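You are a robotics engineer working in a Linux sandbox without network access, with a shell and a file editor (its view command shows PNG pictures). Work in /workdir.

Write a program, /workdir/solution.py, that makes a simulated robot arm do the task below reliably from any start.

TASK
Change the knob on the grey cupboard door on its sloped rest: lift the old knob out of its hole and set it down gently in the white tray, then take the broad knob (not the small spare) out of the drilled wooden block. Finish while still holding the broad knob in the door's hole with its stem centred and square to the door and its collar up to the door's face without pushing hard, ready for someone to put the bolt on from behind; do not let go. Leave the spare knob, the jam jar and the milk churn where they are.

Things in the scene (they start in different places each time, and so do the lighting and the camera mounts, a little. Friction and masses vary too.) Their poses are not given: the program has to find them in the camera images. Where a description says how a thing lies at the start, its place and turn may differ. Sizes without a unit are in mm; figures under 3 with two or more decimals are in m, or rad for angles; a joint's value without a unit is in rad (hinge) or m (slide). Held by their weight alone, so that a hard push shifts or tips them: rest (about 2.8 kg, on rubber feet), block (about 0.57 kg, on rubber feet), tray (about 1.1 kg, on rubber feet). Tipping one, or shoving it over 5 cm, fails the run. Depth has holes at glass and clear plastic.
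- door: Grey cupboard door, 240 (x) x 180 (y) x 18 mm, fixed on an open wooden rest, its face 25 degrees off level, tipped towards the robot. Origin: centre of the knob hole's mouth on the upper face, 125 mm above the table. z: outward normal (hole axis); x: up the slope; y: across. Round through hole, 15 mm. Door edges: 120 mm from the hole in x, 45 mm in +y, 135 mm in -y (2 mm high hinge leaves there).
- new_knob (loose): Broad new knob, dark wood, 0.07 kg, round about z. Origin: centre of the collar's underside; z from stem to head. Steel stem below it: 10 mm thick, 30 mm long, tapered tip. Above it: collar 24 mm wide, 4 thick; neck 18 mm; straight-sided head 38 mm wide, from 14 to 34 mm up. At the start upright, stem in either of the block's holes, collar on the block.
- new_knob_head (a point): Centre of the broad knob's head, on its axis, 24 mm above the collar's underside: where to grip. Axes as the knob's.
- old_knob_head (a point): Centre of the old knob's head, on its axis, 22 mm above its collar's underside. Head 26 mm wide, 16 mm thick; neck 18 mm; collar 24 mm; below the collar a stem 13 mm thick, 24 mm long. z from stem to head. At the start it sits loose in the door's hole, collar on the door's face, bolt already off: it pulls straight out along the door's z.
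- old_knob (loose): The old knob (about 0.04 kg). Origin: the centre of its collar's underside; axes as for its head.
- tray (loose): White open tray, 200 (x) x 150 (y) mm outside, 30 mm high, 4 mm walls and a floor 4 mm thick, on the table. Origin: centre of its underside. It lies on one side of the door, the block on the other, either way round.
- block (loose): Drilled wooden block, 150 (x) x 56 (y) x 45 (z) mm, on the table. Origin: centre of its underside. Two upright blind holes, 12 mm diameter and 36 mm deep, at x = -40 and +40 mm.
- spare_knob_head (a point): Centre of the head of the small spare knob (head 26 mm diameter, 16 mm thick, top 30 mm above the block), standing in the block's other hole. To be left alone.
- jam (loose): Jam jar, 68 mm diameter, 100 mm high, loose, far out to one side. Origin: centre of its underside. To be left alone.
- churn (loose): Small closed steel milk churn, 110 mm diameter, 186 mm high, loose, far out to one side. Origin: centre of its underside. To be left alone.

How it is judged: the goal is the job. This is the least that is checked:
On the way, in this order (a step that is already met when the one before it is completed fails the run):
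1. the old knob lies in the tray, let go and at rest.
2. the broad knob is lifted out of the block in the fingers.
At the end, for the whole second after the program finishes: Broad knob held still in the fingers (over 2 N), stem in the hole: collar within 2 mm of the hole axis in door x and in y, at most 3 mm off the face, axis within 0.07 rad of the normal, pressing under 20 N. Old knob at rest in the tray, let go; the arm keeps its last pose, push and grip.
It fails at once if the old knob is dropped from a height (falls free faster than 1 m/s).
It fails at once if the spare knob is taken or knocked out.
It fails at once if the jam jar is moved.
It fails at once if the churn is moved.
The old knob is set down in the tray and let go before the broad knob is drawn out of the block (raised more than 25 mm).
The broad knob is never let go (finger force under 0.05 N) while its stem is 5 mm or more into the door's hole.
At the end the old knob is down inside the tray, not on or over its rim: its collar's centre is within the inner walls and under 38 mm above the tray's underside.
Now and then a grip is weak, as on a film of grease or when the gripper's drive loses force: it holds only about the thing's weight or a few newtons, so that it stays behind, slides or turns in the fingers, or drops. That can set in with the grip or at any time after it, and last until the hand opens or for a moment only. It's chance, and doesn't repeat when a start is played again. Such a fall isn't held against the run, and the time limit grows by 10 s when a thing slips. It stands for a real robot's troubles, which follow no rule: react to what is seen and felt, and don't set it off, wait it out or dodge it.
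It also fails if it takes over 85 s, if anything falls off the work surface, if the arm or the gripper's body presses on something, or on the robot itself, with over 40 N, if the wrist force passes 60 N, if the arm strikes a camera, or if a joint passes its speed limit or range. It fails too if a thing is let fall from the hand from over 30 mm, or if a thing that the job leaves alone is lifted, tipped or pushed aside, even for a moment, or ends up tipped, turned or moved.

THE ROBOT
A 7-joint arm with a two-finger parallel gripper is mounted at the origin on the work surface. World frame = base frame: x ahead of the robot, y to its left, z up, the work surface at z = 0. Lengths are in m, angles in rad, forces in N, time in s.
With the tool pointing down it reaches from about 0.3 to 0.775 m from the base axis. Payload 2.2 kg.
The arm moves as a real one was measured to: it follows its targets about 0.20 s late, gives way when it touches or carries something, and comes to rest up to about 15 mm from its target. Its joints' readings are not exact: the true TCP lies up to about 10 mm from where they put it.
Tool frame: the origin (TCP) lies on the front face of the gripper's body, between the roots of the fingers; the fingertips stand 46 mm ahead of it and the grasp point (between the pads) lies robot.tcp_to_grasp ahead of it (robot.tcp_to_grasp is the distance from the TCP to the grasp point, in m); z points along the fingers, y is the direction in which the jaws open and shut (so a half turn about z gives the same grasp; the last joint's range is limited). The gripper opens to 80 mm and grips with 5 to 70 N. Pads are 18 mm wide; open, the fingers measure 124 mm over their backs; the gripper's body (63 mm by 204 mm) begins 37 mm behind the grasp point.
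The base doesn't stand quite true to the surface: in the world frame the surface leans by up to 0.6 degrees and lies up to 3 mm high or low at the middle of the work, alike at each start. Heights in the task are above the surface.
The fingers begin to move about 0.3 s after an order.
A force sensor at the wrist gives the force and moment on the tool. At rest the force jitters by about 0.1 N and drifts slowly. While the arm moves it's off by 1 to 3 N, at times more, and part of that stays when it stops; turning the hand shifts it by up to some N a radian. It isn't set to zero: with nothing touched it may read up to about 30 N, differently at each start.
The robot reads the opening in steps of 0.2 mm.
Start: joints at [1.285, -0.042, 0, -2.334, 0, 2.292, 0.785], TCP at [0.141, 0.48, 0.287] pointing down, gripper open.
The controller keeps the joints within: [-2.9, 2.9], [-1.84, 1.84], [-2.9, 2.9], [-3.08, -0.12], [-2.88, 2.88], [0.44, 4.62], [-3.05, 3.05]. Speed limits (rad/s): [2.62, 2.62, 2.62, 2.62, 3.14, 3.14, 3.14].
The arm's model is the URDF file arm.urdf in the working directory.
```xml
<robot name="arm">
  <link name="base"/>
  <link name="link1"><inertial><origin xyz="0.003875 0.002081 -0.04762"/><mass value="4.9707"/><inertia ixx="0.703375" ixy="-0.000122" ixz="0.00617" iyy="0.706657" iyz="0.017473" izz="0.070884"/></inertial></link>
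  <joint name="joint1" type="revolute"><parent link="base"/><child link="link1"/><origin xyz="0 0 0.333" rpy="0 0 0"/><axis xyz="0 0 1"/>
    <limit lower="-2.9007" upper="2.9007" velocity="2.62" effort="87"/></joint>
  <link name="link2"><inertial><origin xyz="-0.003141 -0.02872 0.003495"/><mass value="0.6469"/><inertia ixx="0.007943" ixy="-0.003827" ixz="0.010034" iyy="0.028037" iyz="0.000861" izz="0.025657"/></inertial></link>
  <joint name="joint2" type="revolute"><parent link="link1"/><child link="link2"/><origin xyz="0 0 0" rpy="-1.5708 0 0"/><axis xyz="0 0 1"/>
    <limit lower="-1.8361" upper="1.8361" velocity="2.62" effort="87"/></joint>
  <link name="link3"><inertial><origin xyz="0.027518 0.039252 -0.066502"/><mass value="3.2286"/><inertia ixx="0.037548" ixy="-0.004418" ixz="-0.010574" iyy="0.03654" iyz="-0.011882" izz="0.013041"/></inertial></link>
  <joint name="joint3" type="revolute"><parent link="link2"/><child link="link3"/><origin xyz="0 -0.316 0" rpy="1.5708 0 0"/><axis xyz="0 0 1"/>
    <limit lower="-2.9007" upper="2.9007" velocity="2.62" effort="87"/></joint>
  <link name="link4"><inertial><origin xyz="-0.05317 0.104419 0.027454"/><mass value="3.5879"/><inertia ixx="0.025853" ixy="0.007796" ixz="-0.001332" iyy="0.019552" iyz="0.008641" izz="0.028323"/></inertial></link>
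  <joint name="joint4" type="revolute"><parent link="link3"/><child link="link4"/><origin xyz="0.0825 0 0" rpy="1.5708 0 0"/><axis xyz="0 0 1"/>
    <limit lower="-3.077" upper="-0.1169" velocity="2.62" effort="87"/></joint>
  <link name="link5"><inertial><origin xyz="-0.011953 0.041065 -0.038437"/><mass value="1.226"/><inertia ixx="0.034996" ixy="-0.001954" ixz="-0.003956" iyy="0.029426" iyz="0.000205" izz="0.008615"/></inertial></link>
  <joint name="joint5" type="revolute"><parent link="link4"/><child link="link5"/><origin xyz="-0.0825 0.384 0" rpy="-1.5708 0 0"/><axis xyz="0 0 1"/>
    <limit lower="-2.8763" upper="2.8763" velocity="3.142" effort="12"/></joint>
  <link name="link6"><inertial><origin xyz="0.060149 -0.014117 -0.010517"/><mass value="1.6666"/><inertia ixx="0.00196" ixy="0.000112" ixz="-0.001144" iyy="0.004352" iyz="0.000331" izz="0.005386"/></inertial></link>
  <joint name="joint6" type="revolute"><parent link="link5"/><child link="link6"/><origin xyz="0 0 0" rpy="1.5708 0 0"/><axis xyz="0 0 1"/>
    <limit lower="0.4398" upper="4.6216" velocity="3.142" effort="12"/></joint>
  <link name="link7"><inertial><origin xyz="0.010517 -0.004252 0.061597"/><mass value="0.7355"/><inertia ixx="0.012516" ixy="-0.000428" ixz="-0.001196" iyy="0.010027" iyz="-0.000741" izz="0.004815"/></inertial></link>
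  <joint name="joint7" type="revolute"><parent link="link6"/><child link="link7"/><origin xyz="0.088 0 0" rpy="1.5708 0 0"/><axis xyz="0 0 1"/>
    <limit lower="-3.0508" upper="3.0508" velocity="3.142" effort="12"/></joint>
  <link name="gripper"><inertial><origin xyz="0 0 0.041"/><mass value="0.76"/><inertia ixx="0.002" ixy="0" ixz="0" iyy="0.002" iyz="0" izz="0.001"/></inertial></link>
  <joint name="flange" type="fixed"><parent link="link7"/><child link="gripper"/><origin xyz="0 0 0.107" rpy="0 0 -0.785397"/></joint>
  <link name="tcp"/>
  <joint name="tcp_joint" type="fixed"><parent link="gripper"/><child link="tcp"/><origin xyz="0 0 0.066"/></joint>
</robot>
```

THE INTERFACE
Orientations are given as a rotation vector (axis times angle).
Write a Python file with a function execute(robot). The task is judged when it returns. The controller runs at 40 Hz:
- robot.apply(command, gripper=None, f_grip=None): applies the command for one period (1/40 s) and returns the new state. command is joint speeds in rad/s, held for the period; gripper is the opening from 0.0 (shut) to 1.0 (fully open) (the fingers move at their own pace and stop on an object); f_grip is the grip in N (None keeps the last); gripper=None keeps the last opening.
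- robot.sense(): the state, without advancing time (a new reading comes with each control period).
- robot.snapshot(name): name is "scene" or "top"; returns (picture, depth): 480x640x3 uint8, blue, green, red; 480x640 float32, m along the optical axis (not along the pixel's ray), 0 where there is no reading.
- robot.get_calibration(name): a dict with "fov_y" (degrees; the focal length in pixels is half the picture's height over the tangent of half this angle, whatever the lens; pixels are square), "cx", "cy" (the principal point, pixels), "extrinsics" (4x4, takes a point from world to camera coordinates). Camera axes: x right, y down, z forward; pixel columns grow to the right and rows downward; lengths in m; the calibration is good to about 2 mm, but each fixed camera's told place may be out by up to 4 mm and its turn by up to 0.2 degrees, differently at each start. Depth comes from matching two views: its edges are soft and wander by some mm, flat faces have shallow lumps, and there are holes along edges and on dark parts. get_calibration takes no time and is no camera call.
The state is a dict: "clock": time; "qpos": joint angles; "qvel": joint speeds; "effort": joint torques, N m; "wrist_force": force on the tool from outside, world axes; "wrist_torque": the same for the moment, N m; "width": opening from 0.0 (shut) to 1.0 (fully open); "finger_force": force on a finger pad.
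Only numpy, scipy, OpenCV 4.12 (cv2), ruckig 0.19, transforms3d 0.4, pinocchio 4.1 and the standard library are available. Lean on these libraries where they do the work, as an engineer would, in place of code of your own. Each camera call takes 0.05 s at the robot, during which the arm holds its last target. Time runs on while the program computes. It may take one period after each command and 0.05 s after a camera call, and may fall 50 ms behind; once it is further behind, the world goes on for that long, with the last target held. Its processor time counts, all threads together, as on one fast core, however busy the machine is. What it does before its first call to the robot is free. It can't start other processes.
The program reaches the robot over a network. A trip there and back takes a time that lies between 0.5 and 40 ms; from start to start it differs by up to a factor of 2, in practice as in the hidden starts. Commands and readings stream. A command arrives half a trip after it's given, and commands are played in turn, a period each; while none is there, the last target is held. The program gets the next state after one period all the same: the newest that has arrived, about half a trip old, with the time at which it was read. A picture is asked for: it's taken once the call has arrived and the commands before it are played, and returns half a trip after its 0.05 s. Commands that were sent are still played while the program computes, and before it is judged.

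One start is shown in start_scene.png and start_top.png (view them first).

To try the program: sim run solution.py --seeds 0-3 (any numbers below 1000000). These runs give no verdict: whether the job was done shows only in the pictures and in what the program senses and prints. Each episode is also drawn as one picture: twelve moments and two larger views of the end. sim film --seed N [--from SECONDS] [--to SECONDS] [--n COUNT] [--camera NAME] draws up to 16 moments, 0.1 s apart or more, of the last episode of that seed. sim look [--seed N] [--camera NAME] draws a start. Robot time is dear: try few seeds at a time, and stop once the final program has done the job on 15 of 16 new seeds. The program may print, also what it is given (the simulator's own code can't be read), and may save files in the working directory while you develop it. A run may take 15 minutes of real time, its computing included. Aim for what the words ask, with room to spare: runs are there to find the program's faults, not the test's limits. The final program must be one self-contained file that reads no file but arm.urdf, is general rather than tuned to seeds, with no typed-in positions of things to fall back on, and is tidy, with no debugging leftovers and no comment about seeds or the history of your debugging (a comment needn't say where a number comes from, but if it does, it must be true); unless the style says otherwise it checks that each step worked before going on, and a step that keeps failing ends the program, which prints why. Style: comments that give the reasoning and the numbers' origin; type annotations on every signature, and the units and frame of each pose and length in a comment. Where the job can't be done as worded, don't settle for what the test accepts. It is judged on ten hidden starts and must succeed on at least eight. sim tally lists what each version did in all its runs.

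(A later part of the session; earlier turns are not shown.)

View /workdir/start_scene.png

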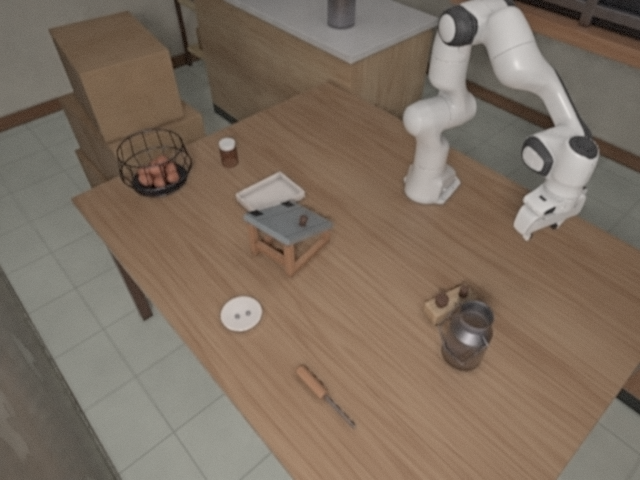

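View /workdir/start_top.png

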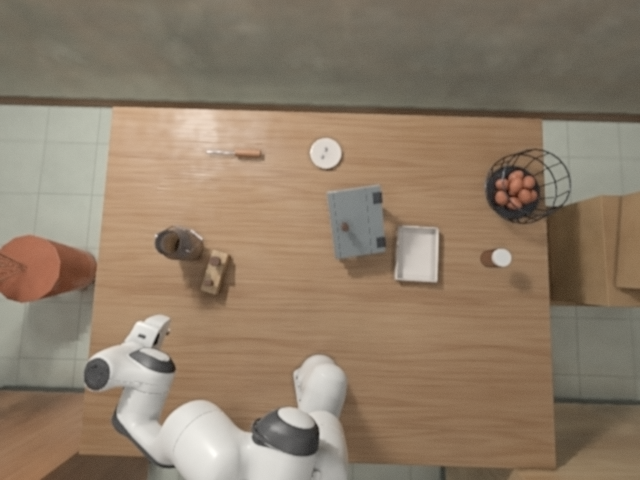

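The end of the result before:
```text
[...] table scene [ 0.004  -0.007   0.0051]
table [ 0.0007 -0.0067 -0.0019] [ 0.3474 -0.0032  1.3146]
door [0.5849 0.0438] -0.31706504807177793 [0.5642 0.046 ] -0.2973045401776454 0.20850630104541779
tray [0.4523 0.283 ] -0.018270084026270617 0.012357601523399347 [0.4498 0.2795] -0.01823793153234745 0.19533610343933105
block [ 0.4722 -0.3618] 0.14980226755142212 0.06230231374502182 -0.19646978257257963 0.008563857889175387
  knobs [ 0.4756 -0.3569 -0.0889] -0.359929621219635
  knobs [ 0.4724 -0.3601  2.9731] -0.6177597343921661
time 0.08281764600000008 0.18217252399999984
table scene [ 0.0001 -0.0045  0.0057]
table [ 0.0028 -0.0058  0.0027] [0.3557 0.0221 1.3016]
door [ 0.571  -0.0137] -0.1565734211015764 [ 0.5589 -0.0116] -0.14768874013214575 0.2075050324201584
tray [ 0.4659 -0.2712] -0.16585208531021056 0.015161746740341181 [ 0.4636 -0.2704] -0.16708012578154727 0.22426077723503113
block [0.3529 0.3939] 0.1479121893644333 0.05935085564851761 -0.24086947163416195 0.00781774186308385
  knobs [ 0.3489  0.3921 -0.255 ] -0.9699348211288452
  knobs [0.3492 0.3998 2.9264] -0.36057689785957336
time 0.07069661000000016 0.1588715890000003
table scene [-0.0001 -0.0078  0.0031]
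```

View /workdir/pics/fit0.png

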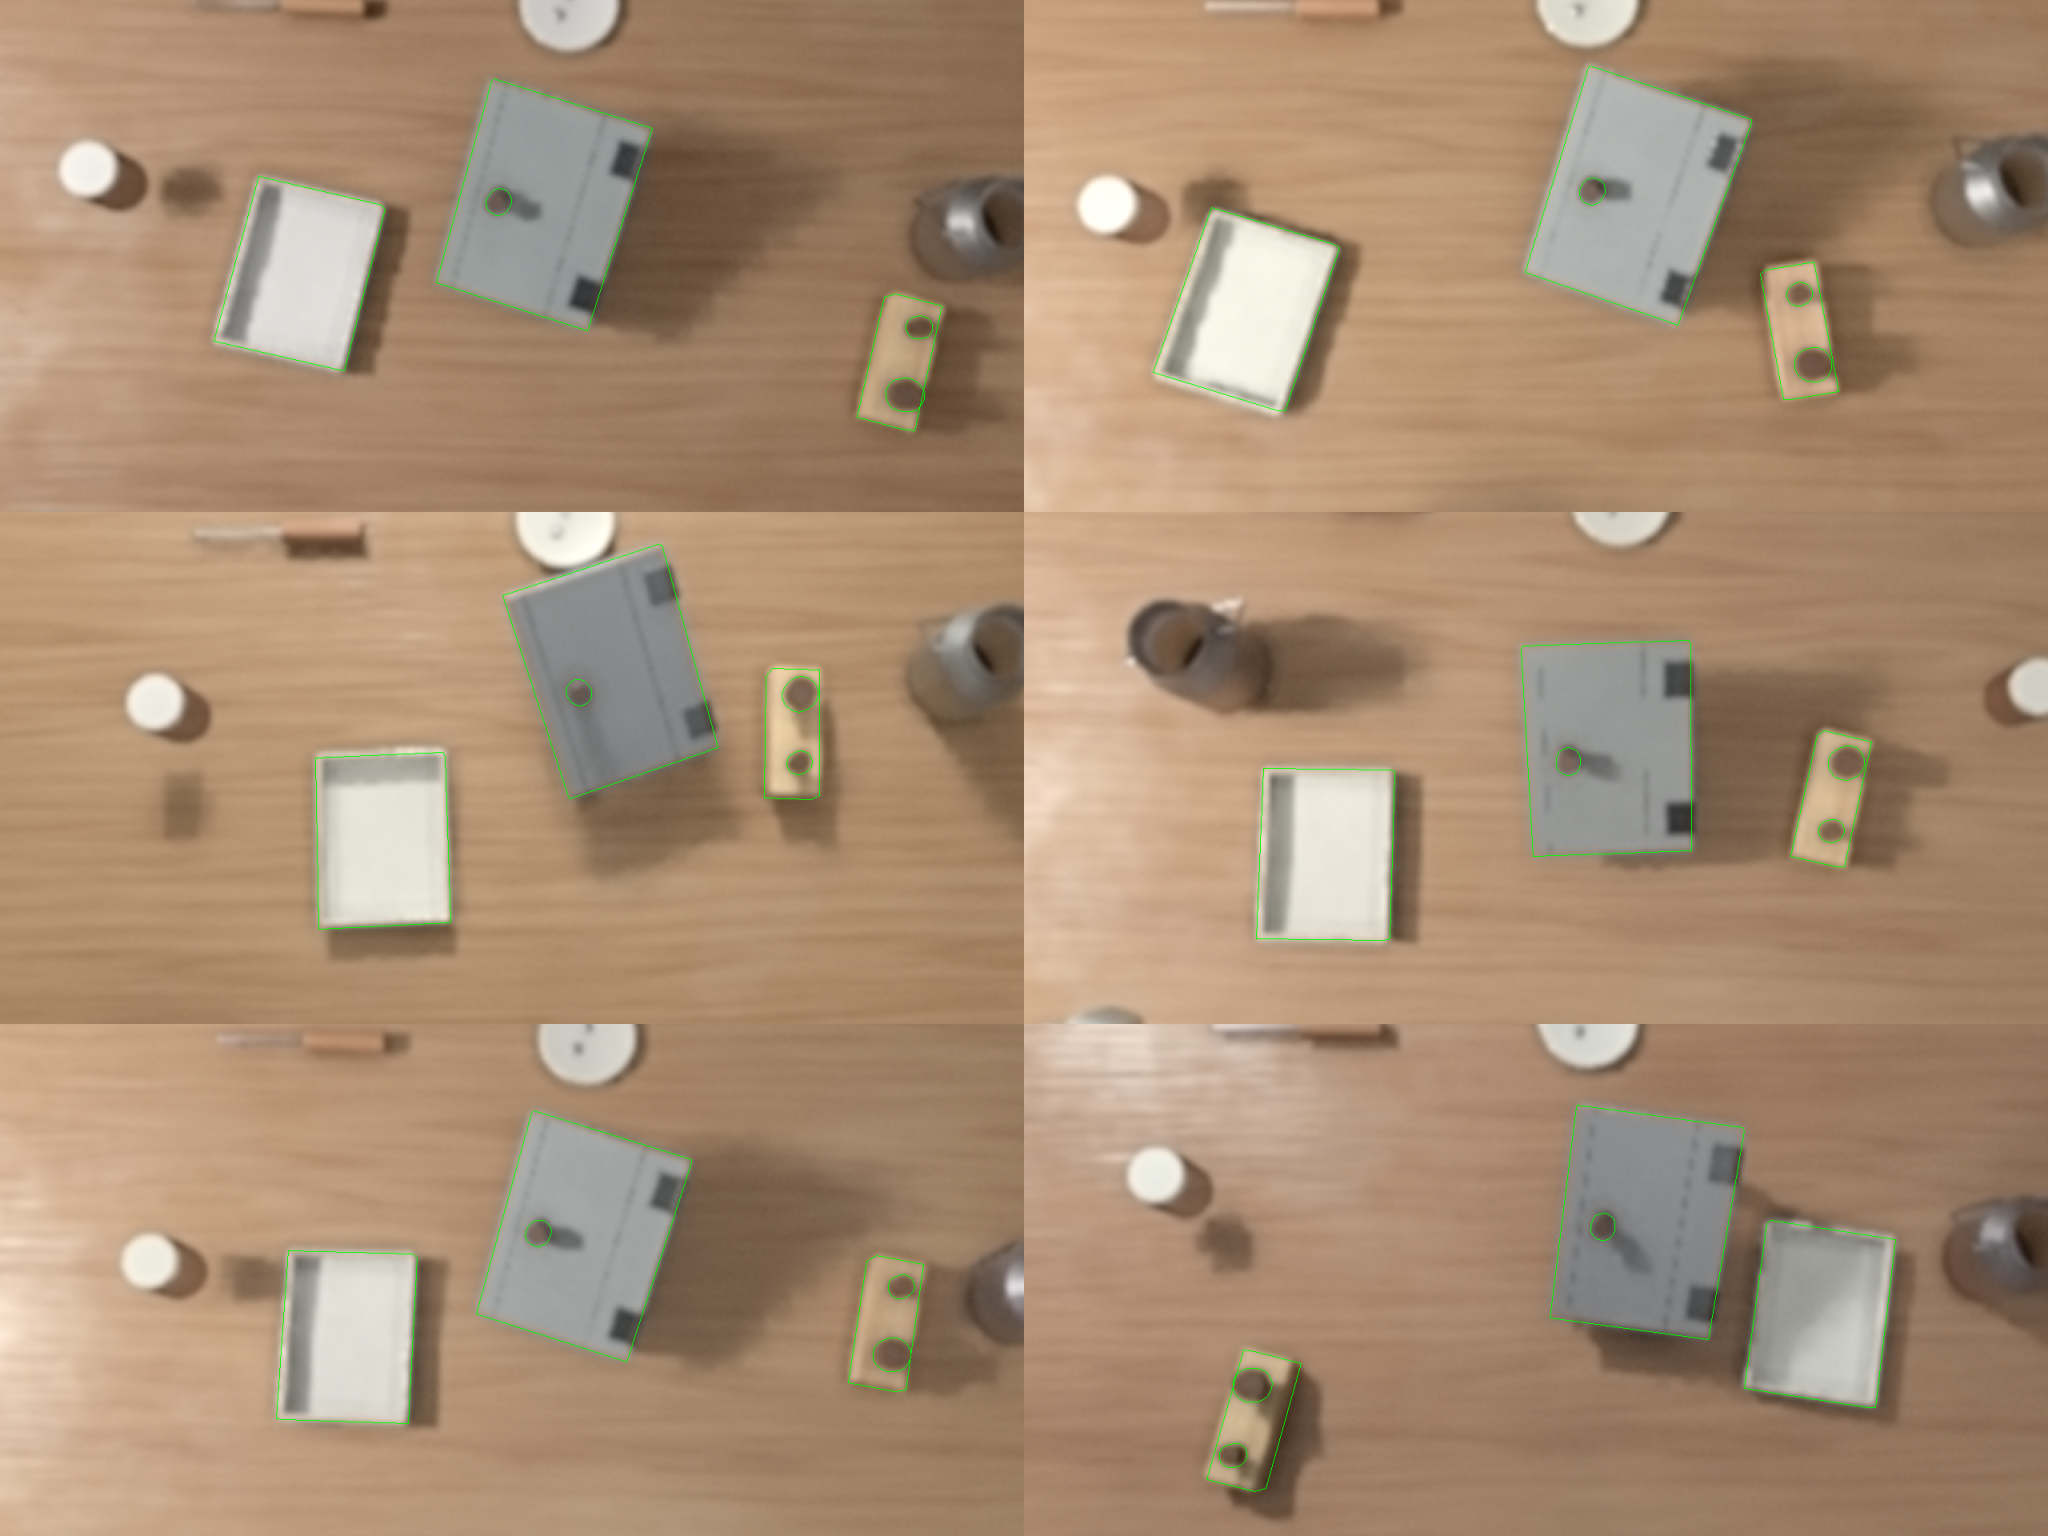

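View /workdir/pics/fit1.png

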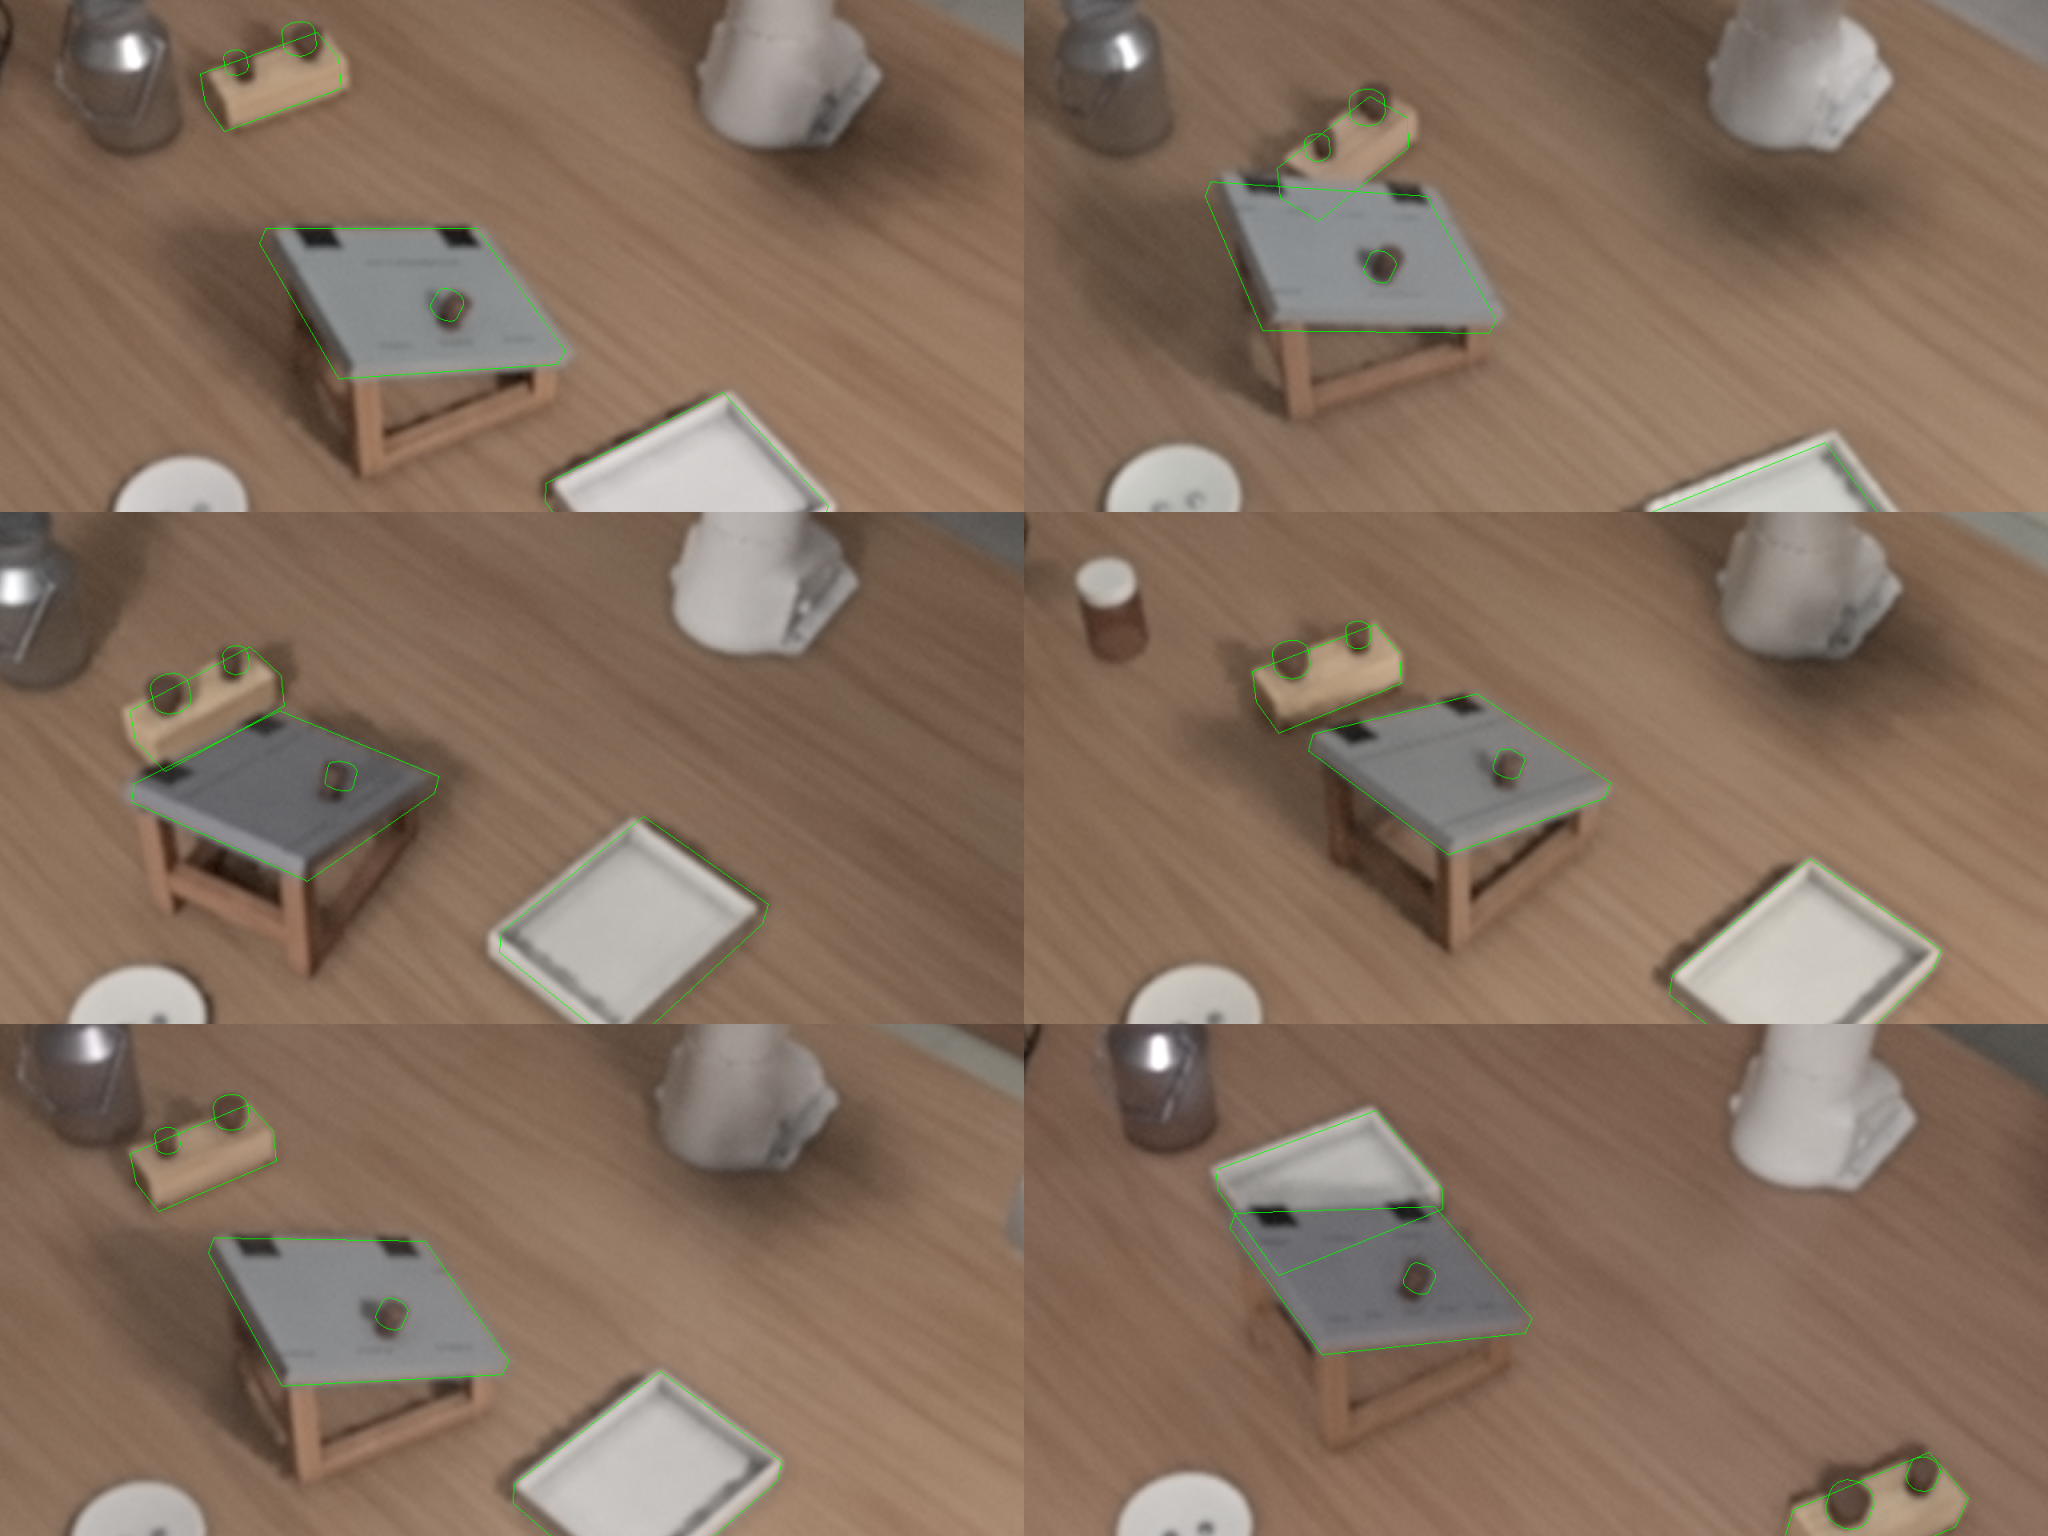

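```bash
cd /workdir; cat > e1_body.py <<'E'

import pickle,time
def execute(robot):
    m=pin.buildModelFromUrdf('arm.urdf'); d=m.createData(); fid=m.getFrameId('tcp')
    G=pin.SE3(np.eye(3),np.array([0,0,robot.tcp_to_grasp]))
    def fk(q):
        pin.framesForwardKinematics(m,d,q); return d.oMf[fid]*G
    def ik(T,q,n=3):
        q=q.copy()
        for _ in range(n):
            e=pin.log(fk(q).actInv(T)).vector
            J=G.inverse().action@pin.computeFrameJacobian(m,d,q,fid,pin.LOCAL)
            q+=J.T@np.linalg.solve(J@J.T+1e-5*np.eye(6),e)
        return q
    V=View(robot); D=find_door(V)
    s=robot.sense(); qc=s['qpos'].copy(); log=[]; tag=['']
    def step(q,g=None,f=None):
        nonlocal qc,s
        s=robot.apply((q-qc)*40,g,f); qc=q.copy(); log.append(dict(s,qc=qc,tag=tag[0],g=g))
    def hold(t,g=None,f=None):
        for _ in range(int(t*40)): step(qc,g,f)
    def jmove(T,t):
        q0=qc.copy(); q1=q0.copy(); T0=fk(q0)
        for k in range(1,21): q1=ik(pin.SE3.Interpolate(T0,T,k/20),q1)
        print(q1)
        for k in range(1,int(t*40)+1):
            u=k/int(t*40); step(q0+(q1-q0)*(10*u**3-15*u**4+6*u**5))
    def lin(dv,v,stop=None):
        T=fk(qc); n=int(np.linalg.norm(dv)/v*40)
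        for k in range(1,n+1):
            step(ik(pin.SE3(T.rotation,T.translation+dv*k/n),qc))
            if stop and stop(): break
    R=D.rotation@rot('x',np.pi); X,Y,Z=D.rotation.T
    tag[0]='go'; jmove(pin.SE3(R,D.act(np.array([0,0,.1]))),3); tag[0]='hold'; hold(1.5)
    for nm,a in(('x',X),('y',Y)):
        tag[0]=nm
        lin(a*.012,.01); hold(.5); lin(-a*.024,.01); hold(.5); lin(a*.012,.01); hold(.5)
    tag[0]='down'; lin(-Z*.06,.05); hold(.6); f0=s['wrist_force']
    tag[0]='touch'; lin(-Z*.07,.015,lambda:(s['wrist_force']-f0)@Z>10); hold(1)
    tag[0]='up'; p=fk(s['qpos']).translation; lin(Z*.05,.015,lambda:(fk(s['qpos']).translation-p)@Z>.011); hold(1)
    tag[0]='close'
    for k in range(80): step(qc,1-k/100,8)
    hold(1.5)
    tag[0]='wy'; f0=s['wrist_force']
    lin(Y*.02,.008,lambda:(s['wrist_force']-f0)@Y<-6);hold(.5); lin(-Y*.04,.008,lambda:(s['wrist_force']-f0)@Y>6);hold(.5)
    tag[0]='open'; hold(1.5,1.)
    pickle.dump((log,D.homogeneous),open('data/e1_%d.pkl'%time.time_ns(),'wb'))
E
cat src/a_head.py src/b_see.py e1_body.py > e1.py; sim run e1.py --seeds 0-1; ls pics data
```

```text
seed 0: ran (39.7 s, 0.09 s of it while the program computed)
  peaks (forces smoothed over 0.04 s; joint_speed as a share of its limit): {'wrist_N': 15.65, 'joint_speed': 0.17}
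  printed:
    door [ 0.59606712 -0.00862855] -0.3251240481180363 [ 0.58052035 -0.00604596] -0.337917034350914 0.2252398431301117
    [ 0.689526    0.04716479 -0.7021113  -2.48895668 -0.49461124  2.91283116
      1.57863093]
seed 1: ran (40.16 s, 0.07 s of it while the program computed)
  peaks (forces smoothed over 0.04 s; joint_speed as a share of its limit): {'wrist_N': 12.73, 'joint_speed': 0.18}
  printed:
    door [6.14559351e-01 1.53168608e-04] 0.3096014978772549 [ 5.91954141e-01 -2.31779330e-04] 0.3113281914429341 0.1845131665468216
    [ 0.69969023  0.08860572 -0.68208245 -2.4338013   0.68449391  2.86619034
     -0.12305381]
seed 0 drawn, picture: /workdir/pics/film_8_0.png
seed 1 drawn, picture: /workdir/pics/film_8_1.png
2 run
data:
cap_1799220928651835603.pkl
cap_1799220928845617940.pkl
cap_1799220928858477720.pkl
cap_1799220928860329918.pkl
cap_1799220941713596296.pkl
cap_1799220942373321064.pkl
e1_1799221151262046447.pkl
e1_1799221153877160091.pkl

pics:
all_scene.png
all_top.png
film_8_0.png
film_8_1.png
fit0.png
fit1.png
z_scene.png
z_top.png
```

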